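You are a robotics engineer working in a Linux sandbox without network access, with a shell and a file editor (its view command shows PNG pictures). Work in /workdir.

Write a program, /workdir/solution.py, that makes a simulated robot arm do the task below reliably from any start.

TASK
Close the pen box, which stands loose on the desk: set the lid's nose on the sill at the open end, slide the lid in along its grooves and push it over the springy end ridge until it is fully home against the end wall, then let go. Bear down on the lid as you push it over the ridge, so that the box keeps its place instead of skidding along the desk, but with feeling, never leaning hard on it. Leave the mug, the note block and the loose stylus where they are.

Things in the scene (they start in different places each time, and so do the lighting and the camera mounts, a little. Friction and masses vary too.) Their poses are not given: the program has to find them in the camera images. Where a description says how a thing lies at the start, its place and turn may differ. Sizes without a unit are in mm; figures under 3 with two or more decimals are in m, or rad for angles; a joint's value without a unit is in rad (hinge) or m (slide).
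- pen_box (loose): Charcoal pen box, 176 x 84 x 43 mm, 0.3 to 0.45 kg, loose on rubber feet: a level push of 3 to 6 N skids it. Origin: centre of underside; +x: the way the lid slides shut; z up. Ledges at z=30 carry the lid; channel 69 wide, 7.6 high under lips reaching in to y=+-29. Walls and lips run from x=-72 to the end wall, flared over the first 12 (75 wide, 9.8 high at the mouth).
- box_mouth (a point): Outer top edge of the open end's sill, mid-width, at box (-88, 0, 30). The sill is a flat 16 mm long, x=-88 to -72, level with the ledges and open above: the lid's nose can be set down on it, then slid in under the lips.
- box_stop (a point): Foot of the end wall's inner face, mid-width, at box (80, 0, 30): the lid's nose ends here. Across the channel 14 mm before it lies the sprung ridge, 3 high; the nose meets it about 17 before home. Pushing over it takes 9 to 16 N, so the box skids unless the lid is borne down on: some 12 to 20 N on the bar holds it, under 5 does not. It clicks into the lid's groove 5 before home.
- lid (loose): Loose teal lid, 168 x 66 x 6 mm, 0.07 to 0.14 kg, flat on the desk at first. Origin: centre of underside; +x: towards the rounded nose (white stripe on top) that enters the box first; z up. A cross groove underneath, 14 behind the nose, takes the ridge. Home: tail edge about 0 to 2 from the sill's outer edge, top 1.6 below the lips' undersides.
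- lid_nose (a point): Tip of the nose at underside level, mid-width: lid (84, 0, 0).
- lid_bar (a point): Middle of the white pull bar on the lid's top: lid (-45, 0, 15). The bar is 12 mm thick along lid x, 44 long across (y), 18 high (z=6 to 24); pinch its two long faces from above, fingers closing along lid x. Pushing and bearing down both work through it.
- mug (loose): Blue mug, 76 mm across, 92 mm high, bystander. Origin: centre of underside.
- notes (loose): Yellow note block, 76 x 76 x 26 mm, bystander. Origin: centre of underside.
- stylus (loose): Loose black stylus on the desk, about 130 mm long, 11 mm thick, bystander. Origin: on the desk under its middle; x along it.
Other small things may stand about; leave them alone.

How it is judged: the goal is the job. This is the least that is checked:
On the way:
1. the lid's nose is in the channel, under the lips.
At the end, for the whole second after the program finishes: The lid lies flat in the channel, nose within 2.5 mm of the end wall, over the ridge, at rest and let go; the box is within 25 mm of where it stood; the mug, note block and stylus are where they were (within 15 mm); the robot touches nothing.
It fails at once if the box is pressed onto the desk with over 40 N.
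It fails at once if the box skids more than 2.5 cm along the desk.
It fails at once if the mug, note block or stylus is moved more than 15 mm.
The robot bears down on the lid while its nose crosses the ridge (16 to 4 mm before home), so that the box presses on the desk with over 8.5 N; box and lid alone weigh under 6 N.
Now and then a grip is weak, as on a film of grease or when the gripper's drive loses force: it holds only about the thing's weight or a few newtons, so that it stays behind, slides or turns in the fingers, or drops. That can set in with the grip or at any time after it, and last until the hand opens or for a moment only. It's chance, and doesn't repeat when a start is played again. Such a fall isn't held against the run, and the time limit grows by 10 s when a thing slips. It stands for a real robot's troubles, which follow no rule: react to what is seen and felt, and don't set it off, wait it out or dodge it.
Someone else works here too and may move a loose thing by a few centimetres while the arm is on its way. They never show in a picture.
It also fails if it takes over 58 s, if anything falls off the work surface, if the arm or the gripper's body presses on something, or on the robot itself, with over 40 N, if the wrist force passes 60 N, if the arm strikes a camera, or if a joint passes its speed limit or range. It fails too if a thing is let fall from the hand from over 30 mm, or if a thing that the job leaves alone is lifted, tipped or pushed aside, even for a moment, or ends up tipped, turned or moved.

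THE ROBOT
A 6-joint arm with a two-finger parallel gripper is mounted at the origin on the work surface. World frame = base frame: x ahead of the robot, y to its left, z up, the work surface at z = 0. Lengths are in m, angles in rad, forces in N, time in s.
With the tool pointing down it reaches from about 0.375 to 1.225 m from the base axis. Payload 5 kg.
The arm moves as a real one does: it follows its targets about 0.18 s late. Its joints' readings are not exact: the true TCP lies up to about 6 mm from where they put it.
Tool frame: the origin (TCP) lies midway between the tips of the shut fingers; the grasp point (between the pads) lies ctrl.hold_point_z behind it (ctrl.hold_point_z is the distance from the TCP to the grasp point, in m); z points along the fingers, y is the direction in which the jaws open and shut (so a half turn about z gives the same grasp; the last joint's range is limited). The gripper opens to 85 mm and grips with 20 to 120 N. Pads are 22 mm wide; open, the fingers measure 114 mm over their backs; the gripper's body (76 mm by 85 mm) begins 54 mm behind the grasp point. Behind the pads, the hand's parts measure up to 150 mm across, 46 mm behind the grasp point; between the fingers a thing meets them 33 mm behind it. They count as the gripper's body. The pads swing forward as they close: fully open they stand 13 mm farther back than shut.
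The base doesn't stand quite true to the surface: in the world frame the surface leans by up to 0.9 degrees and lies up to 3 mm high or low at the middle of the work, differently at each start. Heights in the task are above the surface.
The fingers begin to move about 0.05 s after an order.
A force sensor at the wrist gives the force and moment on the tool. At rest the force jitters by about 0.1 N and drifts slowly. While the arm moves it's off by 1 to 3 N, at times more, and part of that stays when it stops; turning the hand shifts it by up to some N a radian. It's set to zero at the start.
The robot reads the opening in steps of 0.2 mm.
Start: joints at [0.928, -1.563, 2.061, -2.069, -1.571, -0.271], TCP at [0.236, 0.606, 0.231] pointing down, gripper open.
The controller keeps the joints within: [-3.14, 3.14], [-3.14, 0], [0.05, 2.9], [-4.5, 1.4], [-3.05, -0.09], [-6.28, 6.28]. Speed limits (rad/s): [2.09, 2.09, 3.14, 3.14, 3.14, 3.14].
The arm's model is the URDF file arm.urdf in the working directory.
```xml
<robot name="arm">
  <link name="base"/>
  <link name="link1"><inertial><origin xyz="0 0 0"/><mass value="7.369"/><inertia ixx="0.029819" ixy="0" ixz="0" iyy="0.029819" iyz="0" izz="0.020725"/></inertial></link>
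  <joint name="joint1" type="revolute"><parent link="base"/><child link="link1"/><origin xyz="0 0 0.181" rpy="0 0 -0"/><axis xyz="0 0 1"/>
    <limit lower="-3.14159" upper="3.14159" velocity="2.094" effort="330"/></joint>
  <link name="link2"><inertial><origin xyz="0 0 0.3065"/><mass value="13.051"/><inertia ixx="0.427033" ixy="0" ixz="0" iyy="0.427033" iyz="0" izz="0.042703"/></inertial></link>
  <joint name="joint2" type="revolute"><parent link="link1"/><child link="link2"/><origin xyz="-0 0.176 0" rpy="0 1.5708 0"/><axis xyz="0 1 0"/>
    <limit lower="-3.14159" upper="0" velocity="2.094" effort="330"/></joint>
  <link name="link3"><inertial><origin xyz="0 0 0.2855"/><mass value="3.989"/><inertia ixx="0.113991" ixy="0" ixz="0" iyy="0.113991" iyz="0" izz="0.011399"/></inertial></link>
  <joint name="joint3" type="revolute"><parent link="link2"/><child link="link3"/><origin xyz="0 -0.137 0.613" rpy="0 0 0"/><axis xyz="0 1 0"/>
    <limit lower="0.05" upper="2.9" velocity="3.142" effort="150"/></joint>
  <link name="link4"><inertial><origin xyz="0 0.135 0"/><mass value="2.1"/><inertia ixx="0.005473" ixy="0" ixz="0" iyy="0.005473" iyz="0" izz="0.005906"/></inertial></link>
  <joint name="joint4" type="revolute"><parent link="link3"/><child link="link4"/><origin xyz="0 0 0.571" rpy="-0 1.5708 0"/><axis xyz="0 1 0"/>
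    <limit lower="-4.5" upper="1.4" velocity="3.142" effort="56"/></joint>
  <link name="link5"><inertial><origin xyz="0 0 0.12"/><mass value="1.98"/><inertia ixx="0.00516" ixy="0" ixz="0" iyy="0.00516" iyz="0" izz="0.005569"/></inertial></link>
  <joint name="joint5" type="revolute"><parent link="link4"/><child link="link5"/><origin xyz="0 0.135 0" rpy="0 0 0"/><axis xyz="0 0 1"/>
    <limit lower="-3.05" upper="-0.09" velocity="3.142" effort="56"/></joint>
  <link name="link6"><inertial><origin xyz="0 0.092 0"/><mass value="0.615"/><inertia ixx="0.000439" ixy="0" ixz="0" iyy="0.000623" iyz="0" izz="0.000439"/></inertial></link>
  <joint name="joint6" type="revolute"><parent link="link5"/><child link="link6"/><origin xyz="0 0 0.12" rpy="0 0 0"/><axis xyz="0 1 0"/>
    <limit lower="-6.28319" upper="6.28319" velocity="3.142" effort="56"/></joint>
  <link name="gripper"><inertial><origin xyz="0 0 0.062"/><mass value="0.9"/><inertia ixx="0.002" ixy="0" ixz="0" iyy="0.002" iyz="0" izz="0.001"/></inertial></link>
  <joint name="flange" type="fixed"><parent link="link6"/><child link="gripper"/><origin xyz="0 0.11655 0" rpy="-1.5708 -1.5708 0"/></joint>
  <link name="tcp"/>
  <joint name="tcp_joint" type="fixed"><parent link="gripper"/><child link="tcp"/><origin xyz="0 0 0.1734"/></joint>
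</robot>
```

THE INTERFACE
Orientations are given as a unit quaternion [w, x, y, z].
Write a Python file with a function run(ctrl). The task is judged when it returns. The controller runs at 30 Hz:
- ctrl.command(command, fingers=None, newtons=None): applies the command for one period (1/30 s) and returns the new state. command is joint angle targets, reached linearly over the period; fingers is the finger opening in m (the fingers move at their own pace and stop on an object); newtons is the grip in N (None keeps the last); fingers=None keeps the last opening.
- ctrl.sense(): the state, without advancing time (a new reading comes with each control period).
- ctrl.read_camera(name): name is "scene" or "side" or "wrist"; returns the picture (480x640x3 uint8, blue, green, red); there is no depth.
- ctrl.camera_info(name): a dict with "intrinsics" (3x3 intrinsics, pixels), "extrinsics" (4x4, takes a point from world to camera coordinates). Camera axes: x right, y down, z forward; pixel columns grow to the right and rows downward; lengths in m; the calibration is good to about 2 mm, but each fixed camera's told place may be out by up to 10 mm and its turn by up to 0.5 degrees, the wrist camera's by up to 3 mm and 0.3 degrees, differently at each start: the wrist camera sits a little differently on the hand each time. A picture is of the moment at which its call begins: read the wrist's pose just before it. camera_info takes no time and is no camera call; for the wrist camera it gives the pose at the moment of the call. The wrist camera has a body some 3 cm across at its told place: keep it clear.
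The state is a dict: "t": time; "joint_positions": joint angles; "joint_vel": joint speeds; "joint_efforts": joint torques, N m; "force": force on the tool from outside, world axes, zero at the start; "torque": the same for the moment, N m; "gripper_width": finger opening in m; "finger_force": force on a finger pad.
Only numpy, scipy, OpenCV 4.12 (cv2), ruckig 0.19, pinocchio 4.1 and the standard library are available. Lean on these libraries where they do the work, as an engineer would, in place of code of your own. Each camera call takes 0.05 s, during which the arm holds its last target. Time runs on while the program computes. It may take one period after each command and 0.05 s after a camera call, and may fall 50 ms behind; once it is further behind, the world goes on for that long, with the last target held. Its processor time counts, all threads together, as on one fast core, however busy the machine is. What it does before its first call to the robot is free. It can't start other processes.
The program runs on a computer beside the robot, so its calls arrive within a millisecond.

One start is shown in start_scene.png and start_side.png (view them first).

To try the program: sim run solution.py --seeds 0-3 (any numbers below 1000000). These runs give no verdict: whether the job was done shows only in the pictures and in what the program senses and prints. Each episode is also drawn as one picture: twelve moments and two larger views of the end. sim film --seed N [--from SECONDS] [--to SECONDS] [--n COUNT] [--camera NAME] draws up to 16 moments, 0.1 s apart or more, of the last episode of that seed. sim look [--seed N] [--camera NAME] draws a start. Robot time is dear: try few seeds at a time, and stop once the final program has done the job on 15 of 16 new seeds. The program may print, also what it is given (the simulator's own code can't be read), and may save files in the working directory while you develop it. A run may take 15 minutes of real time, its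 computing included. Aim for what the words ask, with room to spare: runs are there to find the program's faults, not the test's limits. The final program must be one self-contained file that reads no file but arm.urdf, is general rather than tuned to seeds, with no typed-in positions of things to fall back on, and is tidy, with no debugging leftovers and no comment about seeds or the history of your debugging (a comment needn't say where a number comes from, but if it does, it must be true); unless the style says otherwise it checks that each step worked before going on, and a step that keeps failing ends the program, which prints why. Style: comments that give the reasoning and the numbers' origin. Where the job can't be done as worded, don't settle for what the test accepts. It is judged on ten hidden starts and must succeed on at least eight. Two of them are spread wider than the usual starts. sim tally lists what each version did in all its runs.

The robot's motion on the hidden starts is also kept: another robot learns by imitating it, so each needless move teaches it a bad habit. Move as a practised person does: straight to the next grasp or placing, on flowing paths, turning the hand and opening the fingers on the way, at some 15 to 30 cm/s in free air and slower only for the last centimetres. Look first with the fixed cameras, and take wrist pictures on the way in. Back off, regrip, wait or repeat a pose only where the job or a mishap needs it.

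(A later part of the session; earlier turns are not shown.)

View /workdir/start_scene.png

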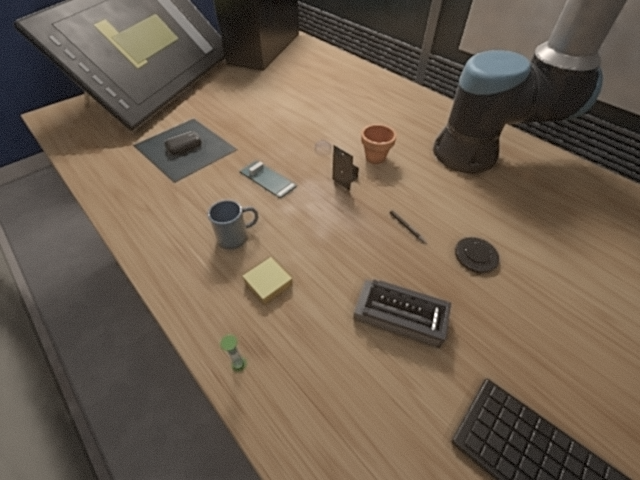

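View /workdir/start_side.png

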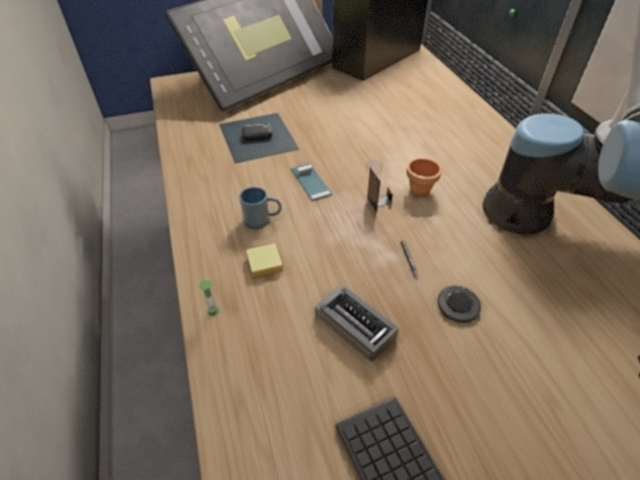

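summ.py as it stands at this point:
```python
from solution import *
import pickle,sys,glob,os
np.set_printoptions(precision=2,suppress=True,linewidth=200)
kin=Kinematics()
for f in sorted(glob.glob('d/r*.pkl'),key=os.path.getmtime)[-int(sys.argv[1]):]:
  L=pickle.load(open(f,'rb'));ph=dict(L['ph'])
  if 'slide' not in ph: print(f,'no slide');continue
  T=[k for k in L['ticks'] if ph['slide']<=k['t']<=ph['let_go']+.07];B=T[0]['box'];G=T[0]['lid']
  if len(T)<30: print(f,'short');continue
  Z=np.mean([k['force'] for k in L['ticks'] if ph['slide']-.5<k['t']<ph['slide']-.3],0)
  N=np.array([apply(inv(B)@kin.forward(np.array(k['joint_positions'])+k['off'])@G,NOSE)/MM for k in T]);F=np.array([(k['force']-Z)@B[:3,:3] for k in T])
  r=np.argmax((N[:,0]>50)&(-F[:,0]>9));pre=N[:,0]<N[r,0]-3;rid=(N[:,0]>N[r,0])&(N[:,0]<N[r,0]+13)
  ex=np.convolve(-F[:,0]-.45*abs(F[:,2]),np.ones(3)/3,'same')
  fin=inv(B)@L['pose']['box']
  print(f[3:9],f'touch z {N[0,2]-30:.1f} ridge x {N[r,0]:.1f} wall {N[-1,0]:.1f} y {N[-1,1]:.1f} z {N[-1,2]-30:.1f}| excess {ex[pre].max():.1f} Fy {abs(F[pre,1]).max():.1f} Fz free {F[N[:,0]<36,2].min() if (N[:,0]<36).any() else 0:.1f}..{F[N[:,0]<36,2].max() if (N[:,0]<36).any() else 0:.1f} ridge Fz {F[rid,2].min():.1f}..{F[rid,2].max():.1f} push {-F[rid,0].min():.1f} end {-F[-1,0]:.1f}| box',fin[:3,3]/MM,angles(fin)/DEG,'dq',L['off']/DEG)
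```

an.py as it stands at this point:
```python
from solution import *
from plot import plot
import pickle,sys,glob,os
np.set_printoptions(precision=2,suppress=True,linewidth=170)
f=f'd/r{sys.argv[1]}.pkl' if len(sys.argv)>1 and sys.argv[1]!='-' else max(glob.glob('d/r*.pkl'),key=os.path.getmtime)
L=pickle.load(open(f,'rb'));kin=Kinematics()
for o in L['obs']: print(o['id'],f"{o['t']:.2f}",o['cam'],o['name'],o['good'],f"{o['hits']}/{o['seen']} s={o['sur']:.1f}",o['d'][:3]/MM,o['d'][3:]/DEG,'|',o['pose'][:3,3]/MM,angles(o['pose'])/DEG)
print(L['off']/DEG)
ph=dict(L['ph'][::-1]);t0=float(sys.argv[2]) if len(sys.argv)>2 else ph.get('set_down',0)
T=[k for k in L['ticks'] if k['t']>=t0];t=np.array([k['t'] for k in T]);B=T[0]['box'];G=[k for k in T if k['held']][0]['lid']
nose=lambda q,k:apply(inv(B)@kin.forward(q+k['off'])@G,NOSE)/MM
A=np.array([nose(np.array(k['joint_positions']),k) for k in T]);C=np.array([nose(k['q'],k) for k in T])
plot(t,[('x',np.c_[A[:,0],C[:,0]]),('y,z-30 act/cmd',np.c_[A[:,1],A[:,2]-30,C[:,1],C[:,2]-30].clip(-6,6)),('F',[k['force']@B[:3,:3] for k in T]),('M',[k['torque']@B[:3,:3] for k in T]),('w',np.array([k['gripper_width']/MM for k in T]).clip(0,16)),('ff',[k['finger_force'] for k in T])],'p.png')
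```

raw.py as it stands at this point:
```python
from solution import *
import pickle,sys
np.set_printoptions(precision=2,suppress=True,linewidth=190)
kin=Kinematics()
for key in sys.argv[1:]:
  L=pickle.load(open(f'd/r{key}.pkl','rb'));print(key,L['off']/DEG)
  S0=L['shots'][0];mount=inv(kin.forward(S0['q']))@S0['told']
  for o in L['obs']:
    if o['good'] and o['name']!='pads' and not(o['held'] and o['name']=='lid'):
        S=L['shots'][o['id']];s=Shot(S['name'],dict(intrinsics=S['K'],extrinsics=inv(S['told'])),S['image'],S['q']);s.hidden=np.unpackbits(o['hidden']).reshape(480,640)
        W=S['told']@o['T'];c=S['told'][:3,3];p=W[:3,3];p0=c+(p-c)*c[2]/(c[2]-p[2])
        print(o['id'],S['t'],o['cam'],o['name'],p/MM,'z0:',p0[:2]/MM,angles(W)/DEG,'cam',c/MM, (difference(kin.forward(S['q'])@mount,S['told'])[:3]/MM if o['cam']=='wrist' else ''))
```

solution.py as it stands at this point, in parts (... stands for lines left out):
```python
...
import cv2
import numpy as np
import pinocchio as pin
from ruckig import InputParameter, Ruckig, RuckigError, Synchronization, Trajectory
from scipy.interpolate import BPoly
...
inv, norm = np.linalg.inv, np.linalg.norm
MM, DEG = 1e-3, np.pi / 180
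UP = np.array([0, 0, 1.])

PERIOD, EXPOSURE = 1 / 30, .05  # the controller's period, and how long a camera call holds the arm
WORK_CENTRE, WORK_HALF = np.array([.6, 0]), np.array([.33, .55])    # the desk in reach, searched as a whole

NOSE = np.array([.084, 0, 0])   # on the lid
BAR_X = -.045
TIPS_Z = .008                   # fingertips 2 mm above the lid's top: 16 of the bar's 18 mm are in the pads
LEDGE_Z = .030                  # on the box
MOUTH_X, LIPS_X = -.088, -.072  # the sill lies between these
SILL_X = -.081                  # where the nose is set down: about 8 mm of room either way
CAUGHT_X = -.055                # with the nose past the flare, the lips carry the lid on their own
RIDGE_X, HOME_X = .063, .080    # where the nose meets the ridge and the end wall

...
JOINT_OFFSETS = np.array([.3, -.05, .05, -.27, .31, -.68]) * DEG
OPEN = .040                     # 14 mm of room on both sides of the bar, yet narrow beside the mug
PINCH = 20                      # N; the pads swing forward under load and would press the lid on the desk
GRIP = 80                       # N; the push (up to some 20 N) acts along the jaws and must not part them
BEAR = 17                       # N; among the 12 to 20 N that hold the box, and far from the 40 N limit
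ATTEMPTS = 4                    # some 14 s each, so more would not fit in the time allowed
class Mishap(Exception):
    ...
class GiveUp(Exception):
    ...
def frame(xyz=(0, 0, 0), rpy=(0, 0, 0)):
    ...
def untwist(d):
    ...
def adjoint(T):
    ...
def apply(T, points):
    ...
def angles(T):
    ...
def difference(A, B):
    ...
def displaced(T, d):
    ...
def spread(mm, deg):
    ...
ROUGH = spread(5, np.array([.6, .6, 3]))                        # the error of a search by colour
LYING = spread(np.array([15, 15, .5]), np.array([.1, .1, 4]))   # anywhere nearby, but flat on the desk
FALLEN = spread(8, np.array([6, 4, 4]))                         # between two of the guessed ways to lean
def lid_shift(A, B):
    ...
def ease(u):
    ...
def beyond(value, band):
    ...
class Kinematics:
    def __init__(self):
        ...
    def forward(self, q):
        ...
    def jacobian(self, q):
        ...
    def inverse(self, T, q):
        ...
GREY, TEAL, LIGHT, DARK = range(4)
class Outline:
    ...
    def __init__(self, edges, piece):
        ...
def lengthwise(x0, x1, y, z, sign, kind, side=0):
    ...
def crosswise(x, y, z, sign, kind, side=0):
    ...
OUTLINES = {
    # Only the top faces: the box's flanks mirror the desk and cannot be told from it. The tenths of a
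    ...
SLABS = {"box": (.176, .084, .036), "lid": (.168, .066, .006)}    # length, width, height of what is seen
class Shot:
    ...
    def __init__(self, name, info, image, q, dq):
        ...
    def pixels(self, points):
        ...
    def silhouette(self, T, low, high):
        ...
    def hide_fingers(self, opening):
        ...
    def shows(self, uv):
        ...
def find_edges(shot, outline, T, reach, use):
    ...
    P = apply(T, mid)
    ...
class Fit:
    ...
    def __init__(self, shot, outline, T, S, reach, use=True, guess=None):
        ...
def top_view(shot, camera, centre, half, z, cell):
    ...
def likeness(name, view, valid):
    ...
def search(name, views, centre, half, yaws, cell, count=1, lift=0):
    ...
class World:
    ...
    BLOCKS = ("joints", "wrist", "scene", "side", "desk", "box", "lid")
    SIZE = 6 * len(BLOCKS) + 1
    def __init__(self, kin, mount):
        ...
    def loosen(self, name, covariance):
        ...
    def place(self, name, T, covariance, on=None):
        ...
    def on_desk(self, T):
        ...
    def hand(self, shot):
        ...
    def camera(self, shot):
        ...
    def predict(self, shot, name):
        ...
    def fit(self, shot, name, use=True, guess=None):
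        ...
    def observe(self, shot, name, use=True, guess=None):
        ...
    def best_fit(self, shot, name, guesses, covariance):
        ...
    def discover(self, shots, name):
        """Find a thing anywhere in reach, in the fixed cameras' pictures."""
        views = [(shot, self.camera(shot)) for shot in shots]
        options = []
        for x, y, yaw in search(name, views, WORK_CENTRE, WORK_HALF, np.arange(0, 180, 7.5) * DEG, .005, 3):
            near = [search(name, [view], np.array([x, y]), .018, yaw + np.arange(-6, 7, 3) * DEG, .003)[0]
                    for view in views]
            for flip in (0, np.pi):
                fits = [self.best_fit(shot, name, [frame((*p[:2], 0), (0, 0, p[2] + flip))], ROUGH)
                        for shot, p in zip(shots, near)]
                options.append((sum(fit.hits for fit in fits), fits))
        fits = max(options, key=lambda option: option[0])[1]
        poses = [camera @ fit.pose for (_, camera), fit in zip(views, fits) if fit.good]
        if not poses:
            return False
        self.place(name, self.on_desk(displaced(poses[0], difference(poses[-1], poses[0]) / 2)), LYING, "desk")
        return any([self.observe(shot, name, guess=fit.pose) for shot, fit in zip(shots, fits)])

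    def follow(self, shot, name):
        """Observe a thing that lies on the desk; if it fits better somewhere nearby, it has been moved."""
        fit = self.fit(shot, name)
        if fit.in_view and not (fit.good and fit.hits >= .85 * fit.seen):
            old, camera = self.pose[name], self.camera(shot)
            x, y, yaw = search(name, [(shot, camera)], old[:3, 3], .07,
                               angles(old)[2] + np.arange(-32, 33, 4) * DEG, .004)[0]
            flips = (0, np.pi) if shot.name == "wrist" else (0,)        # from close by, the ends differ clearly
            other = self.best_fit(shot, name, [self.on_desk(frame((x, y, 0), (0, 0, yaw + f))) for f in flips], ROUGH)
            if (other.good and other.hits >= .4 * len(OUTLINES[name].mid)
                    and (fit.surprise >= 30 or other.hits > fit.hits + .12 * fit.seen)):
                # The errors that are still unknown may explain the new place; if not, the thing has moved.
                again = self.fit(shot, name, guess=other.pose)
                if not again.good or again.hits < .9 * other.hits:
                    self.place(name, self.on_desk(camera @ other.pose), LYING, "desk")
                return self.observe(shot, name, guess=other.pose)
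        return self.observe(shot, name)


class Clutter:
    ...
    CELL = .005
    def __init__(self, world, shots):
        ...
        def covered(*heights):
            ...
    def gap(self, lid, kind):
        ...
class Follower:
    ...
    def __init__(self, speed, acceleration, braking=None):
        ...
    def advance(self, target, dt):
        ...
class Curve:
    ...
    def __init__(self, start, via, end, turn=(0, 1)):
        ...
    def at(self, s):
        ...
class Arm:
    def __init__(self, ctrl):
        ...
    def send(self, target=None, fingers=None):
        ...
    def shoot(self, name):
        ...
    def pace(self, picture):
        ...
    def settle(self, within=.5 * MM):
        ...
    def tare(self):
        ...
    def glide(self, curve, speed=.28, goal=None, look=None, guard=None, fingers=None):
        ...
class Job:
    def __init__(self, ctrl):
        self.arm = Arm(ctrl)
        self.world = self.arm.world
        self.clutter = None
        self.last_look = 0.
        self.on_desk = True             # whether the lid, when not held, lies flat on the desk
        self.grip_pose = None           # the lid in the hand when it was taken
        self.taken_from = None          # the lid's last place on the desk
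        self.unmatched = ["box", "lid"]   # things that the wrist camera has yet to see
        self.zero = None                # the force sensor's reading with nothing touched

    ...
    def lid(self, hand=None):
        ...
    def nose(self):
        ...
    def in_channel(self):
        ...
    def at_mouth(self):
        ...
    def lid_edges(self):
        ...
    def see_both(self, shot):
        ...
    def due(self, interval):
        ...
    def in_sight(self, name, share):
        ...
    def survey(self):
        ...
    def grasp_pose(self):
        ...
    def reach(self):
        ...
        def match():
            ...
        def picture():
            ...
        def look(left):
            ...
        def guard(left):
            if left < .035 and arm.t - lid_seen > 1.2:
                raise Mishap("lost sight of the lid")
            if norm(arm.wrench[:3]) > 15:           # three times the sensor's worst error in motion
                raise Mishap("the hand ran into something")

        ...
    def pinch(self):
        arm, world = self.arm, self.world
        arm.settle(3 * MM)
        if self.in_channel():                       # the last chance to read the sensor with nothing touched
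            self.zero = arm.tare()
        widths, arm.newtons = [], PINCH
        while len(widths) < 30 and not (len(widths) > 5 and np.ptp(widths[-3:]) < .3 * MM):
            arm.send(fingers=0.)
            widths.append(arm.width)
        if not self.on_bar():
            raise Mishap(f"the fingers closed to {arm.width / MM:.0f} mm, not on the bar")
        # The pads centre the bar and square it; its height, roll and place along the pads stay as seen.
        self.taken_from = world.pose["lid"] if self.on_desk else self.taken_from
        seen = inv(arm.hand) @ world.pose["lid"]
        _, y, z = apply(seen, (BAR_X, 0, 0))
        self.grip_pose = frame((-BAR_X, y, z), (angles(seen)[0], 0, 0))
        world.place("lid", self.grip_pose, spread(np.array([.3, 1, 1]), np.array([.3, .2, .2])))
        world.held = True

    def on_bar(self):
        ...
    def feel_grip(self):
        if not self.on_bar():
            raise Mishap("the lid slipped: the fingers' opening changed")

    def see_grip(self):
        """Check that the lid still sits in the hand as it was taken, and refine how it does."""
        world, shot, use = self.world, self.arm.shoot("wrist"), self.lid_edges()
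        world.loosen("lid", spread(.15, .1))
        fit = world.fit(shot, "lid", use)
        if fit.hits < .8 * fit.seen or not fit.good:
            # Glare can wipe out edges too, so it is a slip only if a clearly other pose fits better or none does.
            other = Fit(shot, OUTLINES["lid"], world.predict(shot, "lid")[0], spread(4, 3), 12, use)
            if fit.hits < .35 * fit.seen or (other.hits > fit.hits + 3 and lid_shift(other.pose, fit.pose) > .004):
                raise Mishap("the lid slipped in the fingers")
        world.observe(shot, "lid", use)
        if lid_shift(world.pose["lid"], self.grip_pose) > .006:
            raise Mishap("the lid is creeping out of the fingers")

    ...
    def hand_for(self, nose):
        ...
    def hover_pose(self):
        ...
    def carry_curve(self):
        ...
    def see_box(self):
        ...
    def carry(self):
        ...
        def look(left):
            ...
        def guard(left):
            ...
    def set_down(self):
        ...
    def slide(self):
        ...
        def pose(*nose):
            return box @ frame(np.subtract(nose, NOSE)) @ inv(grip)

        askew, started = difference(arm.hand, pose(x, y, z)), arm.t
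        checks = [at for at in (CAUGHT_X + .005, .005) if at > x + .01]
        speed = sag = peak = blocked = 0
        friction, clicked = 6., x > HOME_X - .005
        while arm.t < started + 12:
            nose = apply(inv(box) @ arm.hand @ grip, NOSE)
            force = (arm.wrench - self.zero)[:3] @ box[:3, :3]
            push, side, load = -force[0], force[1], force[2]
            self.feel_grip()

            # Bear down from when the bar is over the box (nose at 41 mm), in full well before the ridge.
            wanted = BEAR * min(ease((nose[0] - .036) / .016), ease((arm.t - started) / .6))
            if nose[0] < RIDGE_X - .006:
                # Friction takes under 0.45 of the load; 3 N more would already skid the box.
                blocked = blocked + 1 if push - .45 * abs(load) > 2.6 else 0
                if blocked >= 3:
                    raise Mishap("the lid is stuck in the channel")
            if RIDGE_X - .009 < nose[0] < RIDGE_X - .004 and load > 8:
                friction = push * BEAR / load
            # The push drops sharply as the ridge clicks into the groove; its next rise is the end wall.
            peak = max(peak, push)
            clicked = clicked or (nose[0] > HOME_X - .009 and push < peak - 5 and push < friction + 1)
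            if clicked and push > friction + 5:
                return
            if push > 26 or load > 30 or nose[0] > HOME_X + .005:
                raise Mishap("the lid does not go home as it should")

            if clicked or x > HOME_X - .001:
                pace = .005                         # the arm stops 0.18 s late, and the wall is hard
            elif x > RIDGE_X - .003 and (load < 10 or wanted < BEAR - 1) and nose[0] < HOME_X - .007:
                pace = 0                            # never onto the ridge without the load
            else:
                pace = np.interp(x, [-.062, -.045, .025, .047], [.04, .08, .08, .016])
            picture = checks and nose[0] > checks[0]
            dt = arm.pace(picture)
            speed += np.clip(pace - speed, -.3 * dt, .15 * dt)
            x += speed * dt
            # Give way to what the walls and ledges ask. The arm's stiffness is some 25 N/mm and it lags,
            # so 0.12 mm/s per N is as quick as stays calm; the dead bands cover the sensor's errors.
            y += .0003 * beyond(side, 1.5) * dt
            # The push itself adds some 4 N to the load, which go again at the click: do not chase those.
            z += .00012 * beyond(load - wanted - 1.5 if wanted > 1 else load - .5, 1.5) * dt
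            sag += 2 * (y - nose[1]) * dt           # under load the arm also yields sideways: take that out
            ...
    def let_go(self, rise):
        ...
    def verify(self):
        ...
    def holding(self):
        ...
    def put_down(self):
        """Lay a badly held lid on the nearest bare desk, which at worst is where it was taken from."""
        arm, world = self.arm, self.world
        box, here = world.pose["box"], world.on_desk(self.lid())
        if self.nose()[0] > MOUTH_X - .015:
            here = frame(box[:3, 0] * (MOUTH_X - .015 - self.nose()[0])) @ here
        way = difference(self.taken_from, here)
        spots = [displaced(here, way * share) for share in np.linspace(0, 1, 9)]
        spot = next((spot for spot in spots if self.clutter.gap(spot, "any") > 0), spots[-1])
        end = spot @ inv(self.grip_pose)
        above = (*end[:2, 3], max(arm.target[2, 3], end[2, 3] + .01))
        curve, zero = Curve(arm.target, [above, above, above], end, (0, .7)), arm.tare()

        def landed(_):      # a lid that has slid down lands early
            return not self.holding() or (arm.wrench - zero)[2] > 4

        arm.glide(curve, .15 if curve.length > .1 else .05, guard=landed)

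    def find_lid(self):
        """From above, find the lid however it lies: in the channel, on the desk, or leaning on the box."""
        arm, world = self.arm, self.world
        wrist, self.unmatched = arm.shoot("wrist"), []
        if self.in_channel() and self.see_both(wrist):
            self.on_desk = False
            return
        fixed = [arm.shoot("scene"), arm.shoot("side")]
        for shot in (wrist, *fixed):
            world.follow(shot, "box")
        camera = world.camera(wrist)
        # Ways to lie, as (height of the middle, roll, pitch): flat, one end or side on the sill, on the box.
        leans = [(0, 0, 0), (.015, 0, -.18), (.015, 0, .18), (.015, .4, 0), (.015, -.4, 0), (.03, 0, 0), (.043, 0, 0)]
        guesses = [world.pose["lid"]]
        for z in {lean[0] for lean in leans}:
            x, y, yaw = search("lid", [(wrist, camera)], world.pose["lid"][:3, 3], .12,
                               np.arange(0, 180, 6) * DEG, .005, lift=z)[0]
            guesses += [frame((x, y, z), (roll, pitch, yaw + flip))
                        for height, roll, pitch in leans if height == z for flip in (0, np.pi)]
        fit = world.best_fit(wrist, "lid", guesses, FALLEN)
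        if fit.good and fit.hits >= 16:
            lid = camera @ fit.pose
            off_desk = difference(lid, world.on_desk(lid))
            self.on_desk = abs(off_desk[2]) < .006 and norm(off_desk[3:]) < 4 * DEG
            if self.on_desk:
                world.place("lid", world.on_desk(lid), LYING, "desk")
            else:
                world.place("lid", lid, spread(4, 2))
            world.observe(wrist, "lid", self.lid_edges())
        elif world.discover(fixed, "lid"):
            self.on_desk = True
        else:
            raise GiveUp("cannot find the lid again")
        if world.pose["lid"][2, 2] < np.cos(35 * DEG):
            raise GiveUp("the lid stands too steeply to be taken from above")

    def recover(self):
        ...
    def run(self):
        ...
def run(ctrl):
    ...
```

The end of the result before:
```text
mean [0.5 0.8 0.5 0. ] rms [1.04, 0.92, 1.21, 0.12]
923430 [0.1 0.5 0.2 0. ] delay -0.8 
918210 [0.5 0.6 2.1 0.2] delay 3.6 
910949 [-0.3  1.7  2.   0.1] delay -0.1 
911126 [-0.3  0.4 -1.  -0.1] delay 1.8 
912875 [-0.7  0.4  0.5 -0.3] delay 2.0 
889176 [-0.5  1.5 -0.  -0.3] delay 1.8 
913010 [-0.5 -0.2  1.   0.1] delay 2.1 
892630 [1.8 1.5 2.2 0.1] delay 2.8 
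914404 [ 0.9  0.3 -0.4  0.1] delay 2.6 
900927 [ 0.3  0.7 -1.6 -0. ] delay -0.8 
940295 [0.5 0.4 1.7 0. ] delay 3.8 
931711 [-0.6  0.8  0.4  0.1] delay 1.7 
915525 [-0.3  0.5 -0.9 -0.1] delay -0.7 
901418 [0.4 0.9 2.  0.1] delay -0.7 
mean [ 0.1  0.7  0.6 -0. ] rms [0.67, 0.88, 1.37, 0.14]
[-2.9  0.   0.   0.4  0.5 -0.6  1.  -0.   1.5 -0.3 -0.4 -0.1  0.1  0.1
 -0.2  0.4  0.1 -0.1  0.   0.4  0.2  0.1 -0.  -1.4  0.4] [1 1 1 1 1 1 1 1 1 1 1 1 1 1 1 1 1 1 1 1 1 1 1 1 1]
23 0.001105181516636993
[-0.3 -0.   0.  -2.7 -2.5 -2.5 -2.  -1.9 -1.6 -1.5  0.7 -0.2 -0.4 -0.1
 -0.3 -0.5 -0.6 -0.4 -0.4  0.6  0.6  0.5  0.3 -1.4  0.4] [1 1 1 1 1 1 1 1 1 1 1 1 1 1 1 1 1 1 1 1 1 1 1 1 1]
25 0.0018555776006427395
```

```bash
cd /workdir; python - <<'EOF'
exec(open('edlib.py').read())
rep("TIPS_Z = .008                   # fingertips 2 mm above the lid's top: 16 of the bar's 18 mm are in the pads","TIPS_Z = .009                   # fingertips 3 mm above the lid's top: 15 of the bar's 18 mm are in the pads")
rep("nose[0] > HOME_X + .005","nose[0] > HOME_X + .007")
save()
EOF
cat > hook.py <<'E'
SC={913010:'carry',892630:'sill',900927:'chan',931711:'ridge',915525:'boxmove',901418:'mouth'}
_c=Spy.command;ST=dict(n=None)
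def command(s,q,fingers=None,newtons=None):
    j=JOB[0];sc=SC.get(int(abs(LOG['shots'][1]['told'][0,3])*1e6));ph=LOG['ph'][-1][0]
    if ST['n'] is None and j.world.held:
        x=j.nose()[0]
        if sc=='boxmove' and ph=='carry' and x>-.2:
            j.world.pose['box']=j.world.pose['box']@frame((.012,-.022,0),(0,0,.12));ST['n']=99;print('inject',sc,j.arm.t)
        if (sc=='carry' and x>-.17) or (sc=='sill' and ph=='slide') or (sc=='chan' and x>-.04) or (sc=='ridge' and x>.067) or (sc=='mouth' and ph=='carry' and x>-.095):
            ST['n']=0;print('inject',sc,j.arm.t)
    if ST['n'] is not None:
        ST['n']+=1
        if ST['n']<6 and fingers is None: fingers=.02
        elif ST['n']==6 and fingers is None and j.world.held: fingers=0.
    return _c(s,q,fingers,newtons)
Spy.command=command
E
sim run dev.py --seeds 10-15
```

```text
seed 10: ran (18.97 s, 0.13 s of it while the program computed)
  peaks (forces smoothed over 0.04 s; joint_speed as a share of its limit): {'wrist_N': 26.27, 'joint_speed': 0.4}
  printed:
    inject carry 6.6167
    At 6.7 s the lid slipped: the fingers' opening changed.
    Closed: the nose is seen -0.4 mm from the end wall.
    913010 survey@0.0 reach@0.0 pinch@5.0 carry@5.4 recover@6.73 put_down@6.73 let_go@7.0 find_lid@8.1 reach@8.1 pinch@9.43 carry@9.8 set_down@10.98 slide@11.72 let_go@16.55 verify@17.62
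seed 11: ran (18.91 s, 0.12 s of it while the program computed)
  peaks (forces smoothed over 0.04 s; joint_speed as a share of its limit): {'wrist_N': 26.57, 'joint_speed': 0.39}
  printed:
    inject sill 7.2417
    At 7.3 s the lid slipped: the fingers' opening changed.
    Closed: the nose is seen 0.4 mm from the end wall.
    892630 survey@0.0 reach@0.0 pinch@4.54 carry@4.91 set_down@6.61 slide@7.24 recover@7.34 put_down@7.34 let_go@7.58 find_lid@8.81 reach@8.81 pinch@10.11 carry@10.47 set_down@11.12 slide@11.72 let_go@16.49 verify@17.56
seed 12: ran (18.87 s, 0.27 s of it while the program computed)
  peaks (forces smoothed over 0.04 s; joint_speed as a share of its limit): {'wrist_N': 25.62, 'joint_speed': 0.35}
  printed:
    inject chan 9.475
    At 9.6 s the lid slipped: the fingers' opening changed.
    Closed: the nose is seen -0.7 mm from the end wall.
    900927 survey@0.0 reach@0.0 pinch@4.94 carry@5.31 set_down@7.59 slide@8.32 recover@9.57 let_go@9.57 find_lid@10.64 reach@10.64 pinch@11.87 slide@12.33 let_go@16.45 verify@17.52
seed 13: ran (18.49 s, 0.12 s of it while the program computed)
  peaks (forces smoothed over 0.04 s; joint_speed as a share of its limit): {'wrist_N': 24.13, 'joint_speed': 0.35}; upsets: ['lid was moved 32 mm at 3.1 s']
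  printed:
    inject ridge 11.425
    At 11.5 s the lid slipped: the fingers' opening changed.
    Closed: the nose is seen -0.1 mm from the end wall.
    931711 survey@0.0 reach@0.0 pinch@4.67 carry@5.04 set_down@6.92 slide@7.66 recover@11.53 let_go@11.53 find_lid@12.59 reach@12.59 pinch@13.61 slide@14.11 let_go@16.07 verify@17.14
seed 14: ran (16.69 s, 0.14 s of it while the program computed)
  peaks (forces smoothed over 0.04 s; joint_speed as a share of its limit): {'wrist_N': 22.14, 'joint_speed': 0.34}
  printed:
    inject boxmove 6.2417
    Closed: the nose is seen -0.5 mm from the end wall.
    915525 survey@0.0 reach@0.0 pinch@4.72 carry@5.09 set_down@8.24 slide@8.94 let_go@14.28 verify@15.34
seed 15: ran (23.39 s, 0.24 s of it while the program computed)
  peaks (forces smoothed over 0.04 s; joint_speed as a share of its limit): {'wrist_N': 27.04, 'joint_speed': 0.3}
  printed:
    At 5.7 s the lid slipped in the fingers.
    inject mouth 10.9833
    At 11.1 s the lid slipped: the fingers' opening changed.
    Closed: the nose is seen -0.1 mm from the end wall.
    901418 survey@0.0 reach@0.0 pinch@5.03 carry@5.4 recover@5.73 put_down@5.73 let_go@5.95 find_lid@7.25 reach@7.25 pinch@8.6 carry@9.0 recover@11.08 put_down@11.08 let_go@11.32 find_lid@12.52 reach@12.52 pinch@13.93 carry@14.29 set_down@15.44 slide@16.11 let_go@20.98 verify@22.04
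seed 10 drawn, picture: /workdir/pics/film_36_10.png
seed 11 drawn, picture: /workdir/pics/film_36_11.png
seed 12 drawn, picture: /workdir/pics/film_36_12.png
seed 13 drawn, picture: /workdir/pics/film_36_13.png
seed 14 drawn, picture: /workdir/pics/film_36_14.png
seed 15 drawn, picture: /workdir/pics/film_36_15.png
6 run
```

```bash
cd /workdir; python summ.py 6; python an.py 901418 | sed -n 14,20p; python an.py 915525 | sed -n 16,34p; python - <<'E'
import pickle,cv2,numpy as np
ims=[]
L=pickle.load(open('d/r901418.pkl','rb'));ims+=[s['image'] for s in L['shots'] if s['name']=='wrist' and 5.6<s['t']<5.8]
print([(k['t'],round(k['finger_force']),round(k['gripper_width']*1e3,1)) for k in L['ticks'] if 5.3<k['t']<5.9])
for key in (913010,892630,900927,931711,901418):
    L=pickle.load(open(f'd/r{key}.pkl','rb'));t=dict(L['ph'])['find_lid']
    ims.append([s['image'] for s in L['shots'] if s['name']=='wrist' and abs(s['t']-t)<.02][0])
cv2.imwrite('m.png',np.vstack([np.hstack(ims[:3]),np.hstack(ims[3:6])]))
E
sim tally | tail -3; python an.py 900927 11.5 >/dev/null
```

View /workdir/m.png

View /workdir/p.png

```text
900927 touch z 61.1 ridge x 419.4 wall 436.0 y 231.5 z 37.3| excess 2.6 Fy 1.0 Fz free 0.0..0.0 ridge Fz 16.1..21.2 push 18.3 end 4.0| box [ 1.09  0.02 -0.08] [-0.06 -0.03 -0.36] dq [ 0.31 -0.04  0.01 -0.29  0.39 -0.73]
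11 4.10 wrist lid True 31/36 s=1.8 [-0.15 -0.71  0.06] [ 0.04 -0.18  0.08] | [ 520.17 -271.22   -4.75] [ 0.23 -0.47 79.66]
12 4.48 wrist lid True 19/27 s=4.1 [-0.55 -1.18  0.96] [-0.23 -0.12  0.08] | [ 520.98 -271.85   -5.01] [ 0.1  -0.48 79.79]
14 7.25 wrist box False 0/0 s=0.0 [0. 0. 0.] [0. 0. 0.] | [584.42 181.37  -1.59] [ 0.12 -0.38 76.29]
15 7.25 scene box True 58/62 s=1.0 [-3.06  3.72 -7.42] [-0.8   0.8  -0.09] | [584.15 181.11  -1.62] [ 0.09 -0.38 76.22]
16 7.25 side box True 49/62 s=1.5 [ -7.91   0.92 -12.22] [ 0.07  1.19 -0.42] | [584.24 181.04  -1.67] [ 0.09 -0.36 76.02]
14 7.25 wrist lid True 28/28 s=1.0 [-0.04 -0.02  1.01] [ 0.51 -0.04 -0.02] | [ 520.81 -268.54   -4.49] [ 0.16 -0.38 80.  ]
17 7.48 wrist lid True 28/28 s=0.9 [-0.13 -0.28  0.15] [ 0.42 -0.02 -0.01] | [ 520.98 -268.64   -4.4 ] [ 0.23 -0.38 79.99]
12 4.11 wrist lid True 27/27 s=6.9 [-0.22 -0.77  1.25] [ 0.93 -0.44  0.21] | [ 503.07 -188.29   -0.58] [-0.09  0.25 95.25]
13 5.42 wrist lid True 21/25 s=1.8 [-0.06 -0.98  0.85] [ 0.21 -0.19  0.06] | [44.99 -0.75 -8.6 ] [ 0.08 -0.08  0.05]
14 5.81 wrist lid True 21/25 s=0.4 [-0.05  0.02 -0.1 ] [ 0.2  -0.1   0.04] | [44.95 -0.75 -8.68] [ 0.14 -0.13  0.09]
15 5.99 scene box True 60/62 s=0.2 [ 0.08  0.51 -0.12] [-0.06  0.49 -0.  ] | [501.5  218.68  -2.42] [ -0.04   0.3  116.93]
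16 6.38 wrist lid True 21/25 s=0.3 [-0.02  0.05 -0.12] [ 0.12 -0.09  0.04] | [44.93 -0.73 -8.74] [ 0.17 -0.17  0.13]
17 6.59 scene box True 61/62 s=0.4 [-0.42 -0.6   2.84] [-0.16  0.87  0.35] | [501.68 218.3   -2.4 ] [ -0.04   0.31 117.23]
18 6.59 side box True 60/62 s=0.2 [-1.58  2.98 -4.57] [ 0.13  0.3  -0.29] | [501.43 218.29  -2.42] [ -0.04   0.31 117.02]
19 6.96 wrist lid True 20/25 s=0.7 [-0.03  0.13 -0.14] [ 0.08 -0.14  0.06] | [44.89 -0.66 -8.81] [ 0.18 -0.24  0.19]
20 7.31 wrist lid True 21/25 s=1.8 [-0.07  0.23 -0.09] [ 0.17 -0.15  0.1 ] | [44.83 -0.53 -8.84] [ 0.22 -0.3   0.28]
21 7.69 wrist lid True 21/25 s=0.8 [-0.    0.15 -0.17] [-0.18 -0.13  0.07] | [44.8  -0.46 -8.9 ] [ 0.17 -0.37  0.35]
22 8.24 scene box True 54/62 s=0.3 [-0.17 -1.77  2.87] [-0.16  0.7   0.09] | [501.42 218.36  -2.46] [ -0.05   0.33 117.07]
23 8.24 wrist lid True 23/25 s=1.0 [-0.01  0.18 -0.12] [-0.16 -0.12  0.07] | [44.78 -0.37 -8.94] [ 0.12 -0.42  0.42]
24 9.97 wrist lid True 16/19 s=0.2 [ 0.02 -0.02  0.  ] [ 0.04 -0.07 -0.06] | [44.79 -0.38 -8.96] [ 0.13 -0.47  0.37]
25 10.69 wrist lid True 15/15 s=0.2 [ 0.01 -0.06 -0.06] [ 0.02 -0.02 -0.06] | [44.79 -0.42 -9.  ] [ 0.12 -0.49  0.31]
26 15.34 wrist box True 23/23 s=0.8 [ 0.81 -0.1   0.55] [-0.39 -0.1  -0.27] | [500.88 219.1   -2.31] [ -0.1    0.29 116.81]
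26 15.34 wrist lid True 10/10 s=0.1 [ 0.31  0.06 -0.25] [ 0.1  -0.03 -0.1 ] | [502.42 216.17  27.66] [ -0.07   0.29 116.87]
[ 0.42 -0.04  0.06 -0.21  0.41 -0.79]
[(5.3333, 24, 11.3), (5.3667, 24, 11.3), (5.4, 24, 11.3), (5.4333, 24, 11.3), (5.4667, 25, 11.3), (5.5, 24, 11.3), (5.5333, 24, 11.3), (5.5667, 21, 11.5), (5.6, 8, 11.8), (5.6333, 5, 11.8), (5.6667, 4, 11.8), (5.7, 4, 11.8), (5.7333, 4, 11.8), (5.8167, 3, 11.8), (5.85, 2, 11.8), (5.8833, 0, 10.8)]
version 6, dev.py: 8 runs, on seeds 8-15; peak wrist force 28 N, highest fall 0 mm, largest shift of a thing to be left alone 0 mm
version 7, dev.py: 6 runs, on seeds 10-15; peak wrist force 27 N, highest fall 28 mm, largest shift of a thing to be left alone 2 mm
The program as it stands hasn't run.
Traceback (most recent call last):
  File "/workdir/summ.py", line 15, in <module>
    print(f[3:9],f'touch z {N[0,2]-30:.1f} ridge x {N[r,0]:.1f} wall {N[-1,0]:.1f} y {N[-1,1]:.1f} z {N[-1,2]-30:.1f}| excess {ex[pre].max():.1f} Fy {abs(F[pre,1]).max():.1f} Fz free {F[N[:,0]<36,2].min() if (N[:,0]<36).any() else 0:.1f}..{F[N[:,0]<36,2].max() if (N[:,0]<36).any() else 0:.1f} ridge Fz {F[rid,2].min():.1f}..{F[rid,2].max():.1f} push {-F[rid,0].min():.1f} end {-F[-1,0]:.1f}| box',fin[:3,3]/MM,angles(fin)/DEG,'dq',L['off']/DEG)
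                                                                                                                               ~~~~~~~~~~~^^
ValueError: zero-size array to reduction operation maximum which has no identity
```

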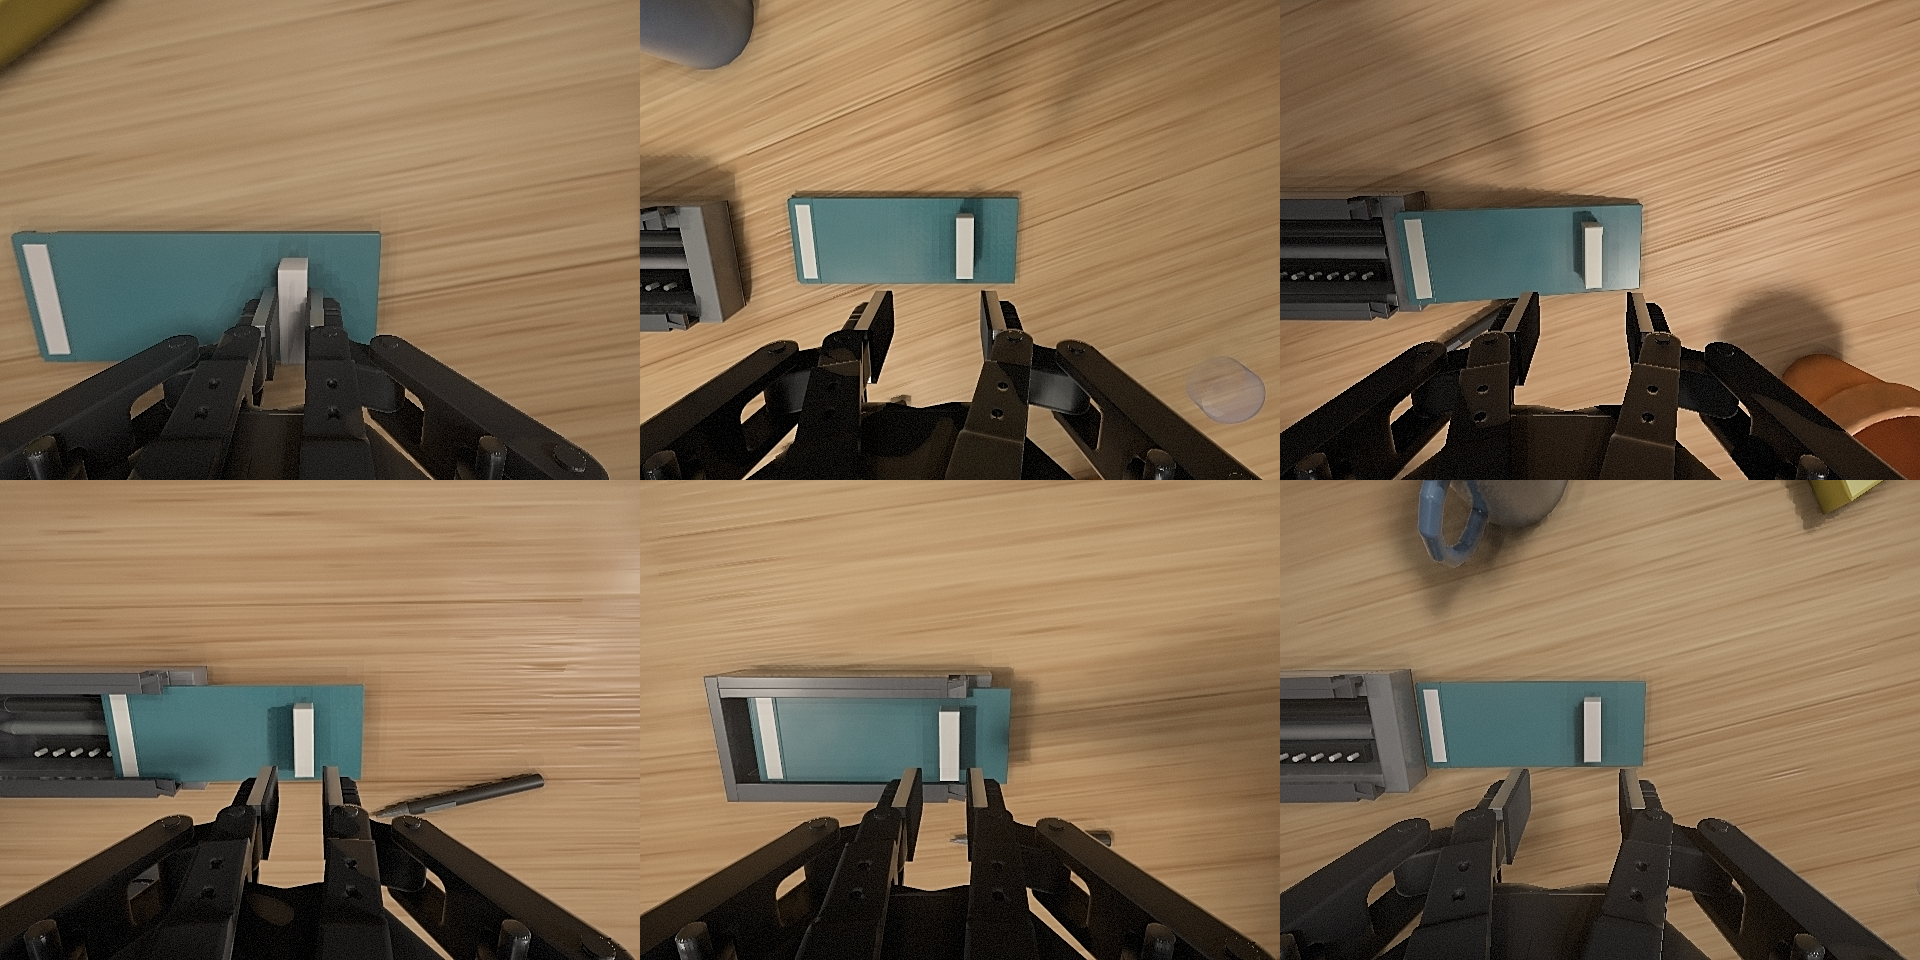

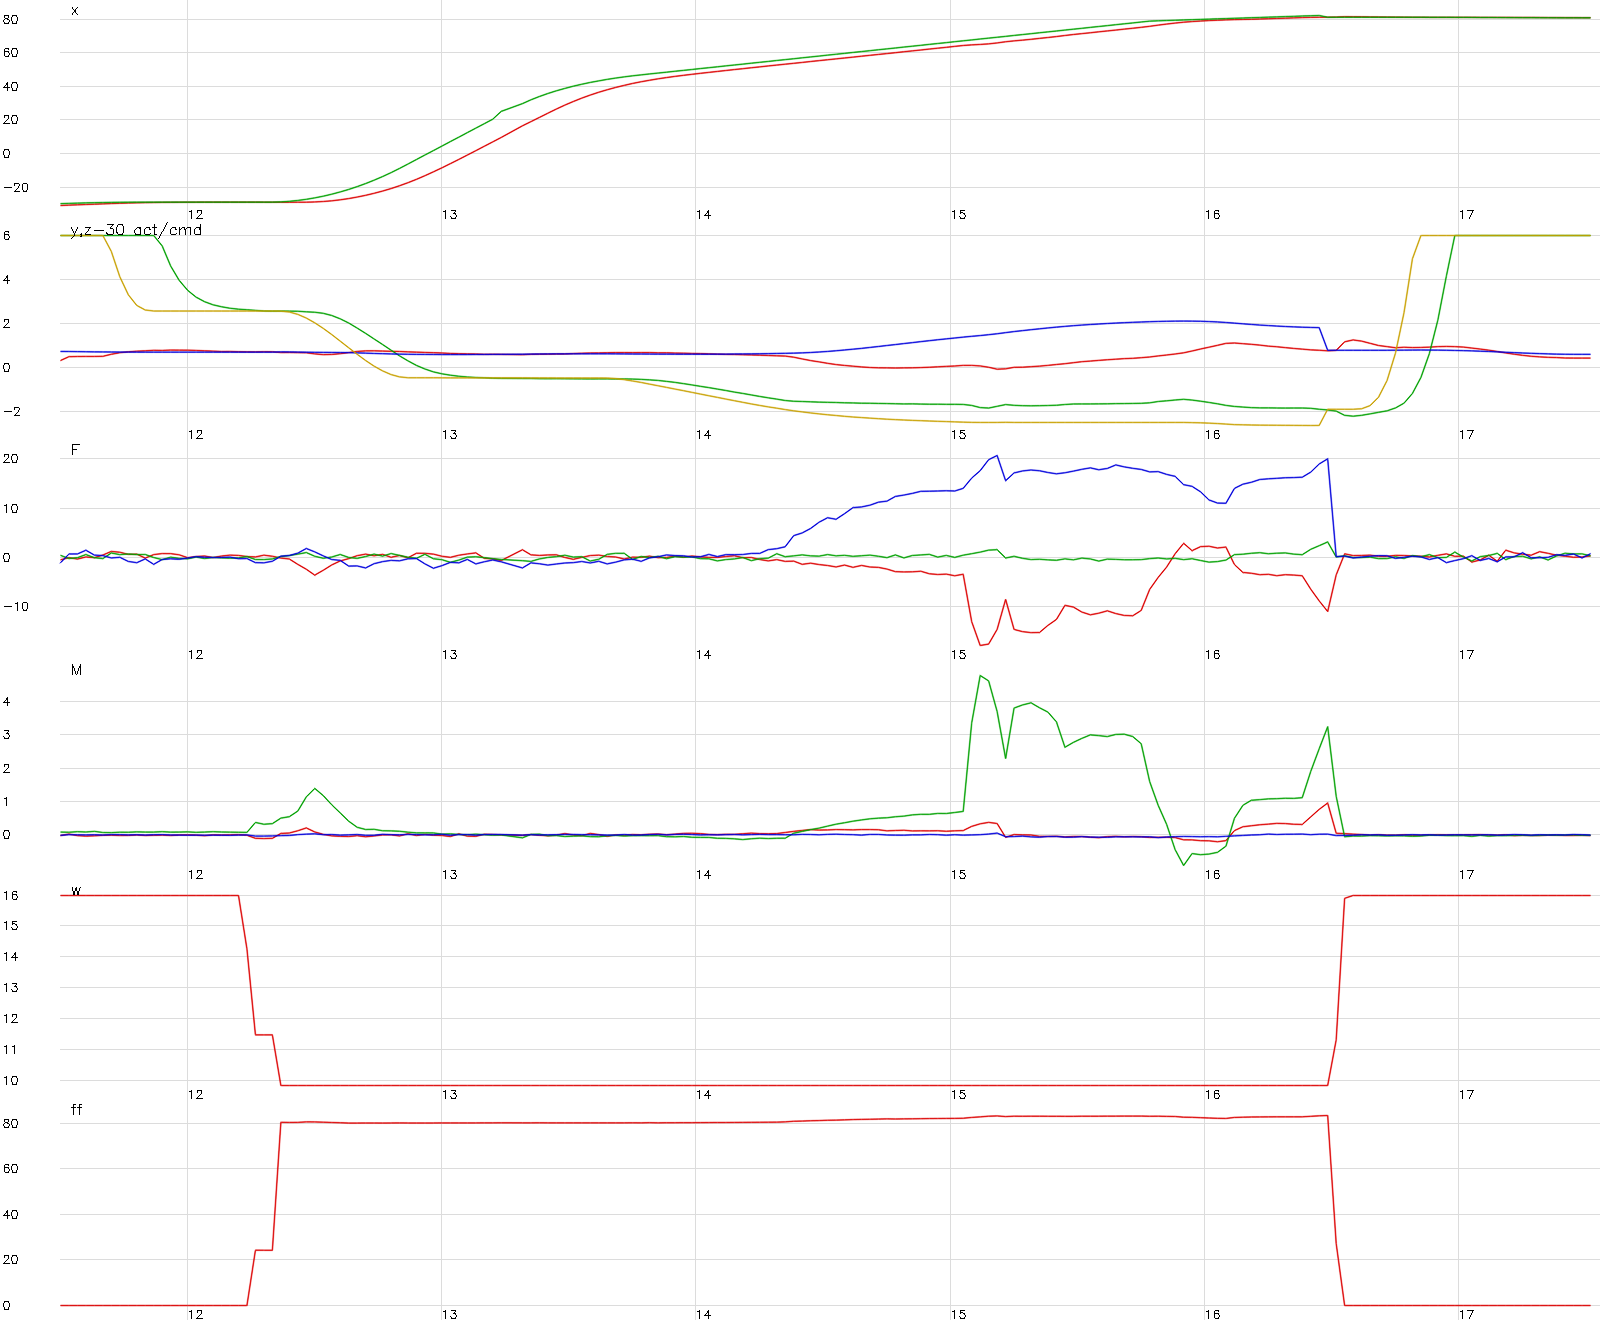

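```bash
cd /workdir; mv hook.py hook_off.py; python - <<'EOF'
exec(open('edlib.py').read())
rep("BEAR = 17 ","BEAR = 18 ")
rep('''            # The push itself adds some 4 N to the load, which go again at the click: do not chase those.
            z += .00012 * beyond(load - wanted - 1.5 if wanted > 1 else load - .5, 1.5) * dt
''','''            z += .00012 * (beyond(load - wanted - 1, 1) if wanted > 1 else beyond(load - .5, 1.5)) * dt
''')
rep('''            elif x > RIDGE_X - .003 and (load < 10 or wanted < BEAR - 1) and nose[0] < HOME_X - .007:
                pace = 0                            # never onto the ridge without the load
''','''            elif x > RIDGE_X - .006:
                pace = np.interp(load, [11, 15], [0, .016])     # never onto the ridge without the load
''')
rep("            if nose[0] < RIDGE_X - .006:\n","            if nose[0] < RIDGE_X - .006 and arm.t > started + .5:\n")
rep('''        world.loosen("lid", spread(.15, .1))
''','''        world.loosen("lid", spread(np.array([.05, .15, .15]), np.array([.1, .03, .03])))    # along the pads, mostly
''')
rep('''lid_shift(other.pose, fit.pose) > .004):
                raise Mishap("the lid slipped in the fingers")
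''','''lid_shift(other.pose, fit.pose) > .003):
                raise Mishap("the lid slipped in the fingers")
            if not fit.good:
                world.loosen("lid", spread(1, .3))
''')
rep('''            raise Mishap("the lid slipped: the fingers' opening changed")
''','''            raise Mishap("the lid slipped: the fingers' opening changed")
        if self.arm.state["finger_force"] > PINCH / 2:
            self.last_firm = self.arm.t
        elif self.arm.t > self.last_firm + .2:
            raise Mishap("the grip has lost its force")
''')
rep("        self.last_look = 0.\n","        self.last_look = 0.             # when the last picture was taken on the move\n        self.last_firm = 0.             # when the grip was last felt to be firm\n")
rep("        world.held = True\n","        world.held, self.last_firm = True, arm.t\n")
rep("arm.t - lid_seen > 1.2:","arm.t - lid_seen > .9:       # two pictures in a row have failed")
between("        above = (*end[:2, 3]","    def find_lid",'''        arm.newtons, zero = PINCH, arm.tare()

        def landed(_):
            return not self.holding() or (arm.wrench - zero)[2] > 5

        # The lid may have slid down by the pads' 15 mm of hold and land early, so that stretch is felt out.
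        near = frame(np.clip(arm.target[2, 3] - end[2, 3], 0, .015) * UP) @ end
        above = (*end[:2, 3], max(arm.target[2, 3], near[2, 3]))
        if self.holding() and norm(difference(near, arm.target)[:3]) > .005:
            arm.glide(Curve(arm.target, [above] * 3, near, (0, .7)), .15, guard=landed)
        if not landed(0):
            arm.glide(Curve(arm.target, [], frame(-.002 * UP) @ end), .02, guard=landed)

''')
between("        poses = [camera @ fit.pose for","    def follow",'''        sure = [(shot, camera @ fit.pose, fit.pose) for (shot, camera), fit in zip(views, fits)
                if fit.hits >= .55 * len(OUTLINES[name].mid)]
        if not sure:
            return False
        first, last = sure[0][1], sure[-1][1]
        self.place(name, self.on_desk(displaced(first, difference(last, first) / 2)), LYING, "desk")
        for shot, _, pose in sure:
            self.observe(shot, name, guess=pose)
        return True

''')
save()
EOF
cat > t6.py <<'E'
import solution
from solution import *
import pickle,glob
kin=Kinematics();seen=set()
src=open('solution.py').read().replace("        fits = max(options,","        print(name,sorted([o[0] for o in options])[::-1][:3],[f.hits for f in max(options,key=lambda o:o[0])[1]],end=' | ')\n        fits = max(options,")
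exec(src)
for f in sorted(glob.glob('d/r*.pkl')):
    L=pickle.load(open(f,'rb'));S=[Shot(s['name'],dict(intrinsics=s['K'],extrinsics=inv(s['told'])),s['image'],s['q'],np.zeros(6)) for s in L['shots'][:3]]
    w=World(kin,inv(kin.forward(S[0].q))@S[0].told)
    print(f[3:9],end=' ');print([(w.discover(S[1:],n),(w.pose[n][:2,3]*1e3).round().tolist(),round(angles(w.pose[n])[2]/DEG)) for n in('box','lid')])
E
python t6.py
```

```text
889176 box [103, 85, 36] [53, 50] | lid [67, 47, 39] [34, 33] | [(True, [540.0, 224.0], 76), (True, [504.0, -139.0], 112)]
892630 box [122, 93, 41] [61, 61] | lid [66, 57, 37] [33, 33] | [(True, [467.0, 171.0], 72), (True, [469.0, -155.0], 88)]
900927 box [116, 85, 43] [61, 55] | lid [66, 53, 37] [34, 32] | [(True, [485.0, 261.0], 89), (True, [535.0, -228.0], 79)]
901418 box [101, 85, 26] [50, 51] | lid [61, 53, 33] [31, 30] | [(True, [581.0, 185.0], 76), (True, [519.0, -261.0], 79)]
902776 box [116, 99, 31] [58, 58] | lid [68, 53, 33] [34, 34] | [(True, [555.0, 177.0], 74), (True, [617.0, -133.0], 111)]
910949 box [86, 81, 36] [44, 42] | lid [69, 57, 34] [35, 34] | [(True, [463.0, 180.0], 107), (True, [439.0, -218.0], 75)]
911126 box [115, 98, 24] [56, 59] | lid [69, 55, 36] [36, 33] | [(True, [498.0, 232.0], 78), (True, [458.0, -207.0], 85)]
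912875 box [114, 96, 54] [57, 57] | lid [64, 49, 33] [31, 33] | [(True, [532.0, 177.0], 85), (True, [537.0, -178.0], 79)]
913010 box [105, 91, 35] [59, 46] | lid [64, 50, 47] [33, 31] | [(True, [588.0, 119.0], 70), (True, [507.0, -258.0], 101)]
914404 box [119, 100, 23] [60, 59] | lid [67, 55, 40] [33, 34] | [(True, [512.0, 151.0], 104), (True, [577.0, -173.0], 120)]
915525 box [122, 94, 35] [61, 61] | lid [66, 53, 44] [33, 33] | [(True, [505.0, 221.0], 117), (True, [509.0, -184.0], 96)]
915666 box [119, 96, 39] [58, 61] | lid [65, 60, 34] [31, 34] | [(True, [595.0, 225.0], 96), (True, [519.0, -277.0], 78)]
918210 box [117, 92, 29] [62, 55] | lid [68, 56, 35] [33, 35] | [(True, [476.0, 134.0], 84), (True, [542.0, -176.0], 67)]
923430 box [123, 95, 48] [62, 61] | lid [65, 58, 36] [31, 34] | [(True, [525.0, 180.0], 82), (True, [538.0, -203.0], 80)]
931711 box [111, 93, 40] [58, 53] | lid [65, 56, 36] [34, 31] | [(True, [510.0, 181.0], 83), (True, [428.0, -174.0], 81)]
940295 box [122, 93, 49] [61, 61] | lid [64, 53, 37] [33, 31] | [(True, [518.0, 235.0], 96), (True, [557.0, -273.0], 87)]
```

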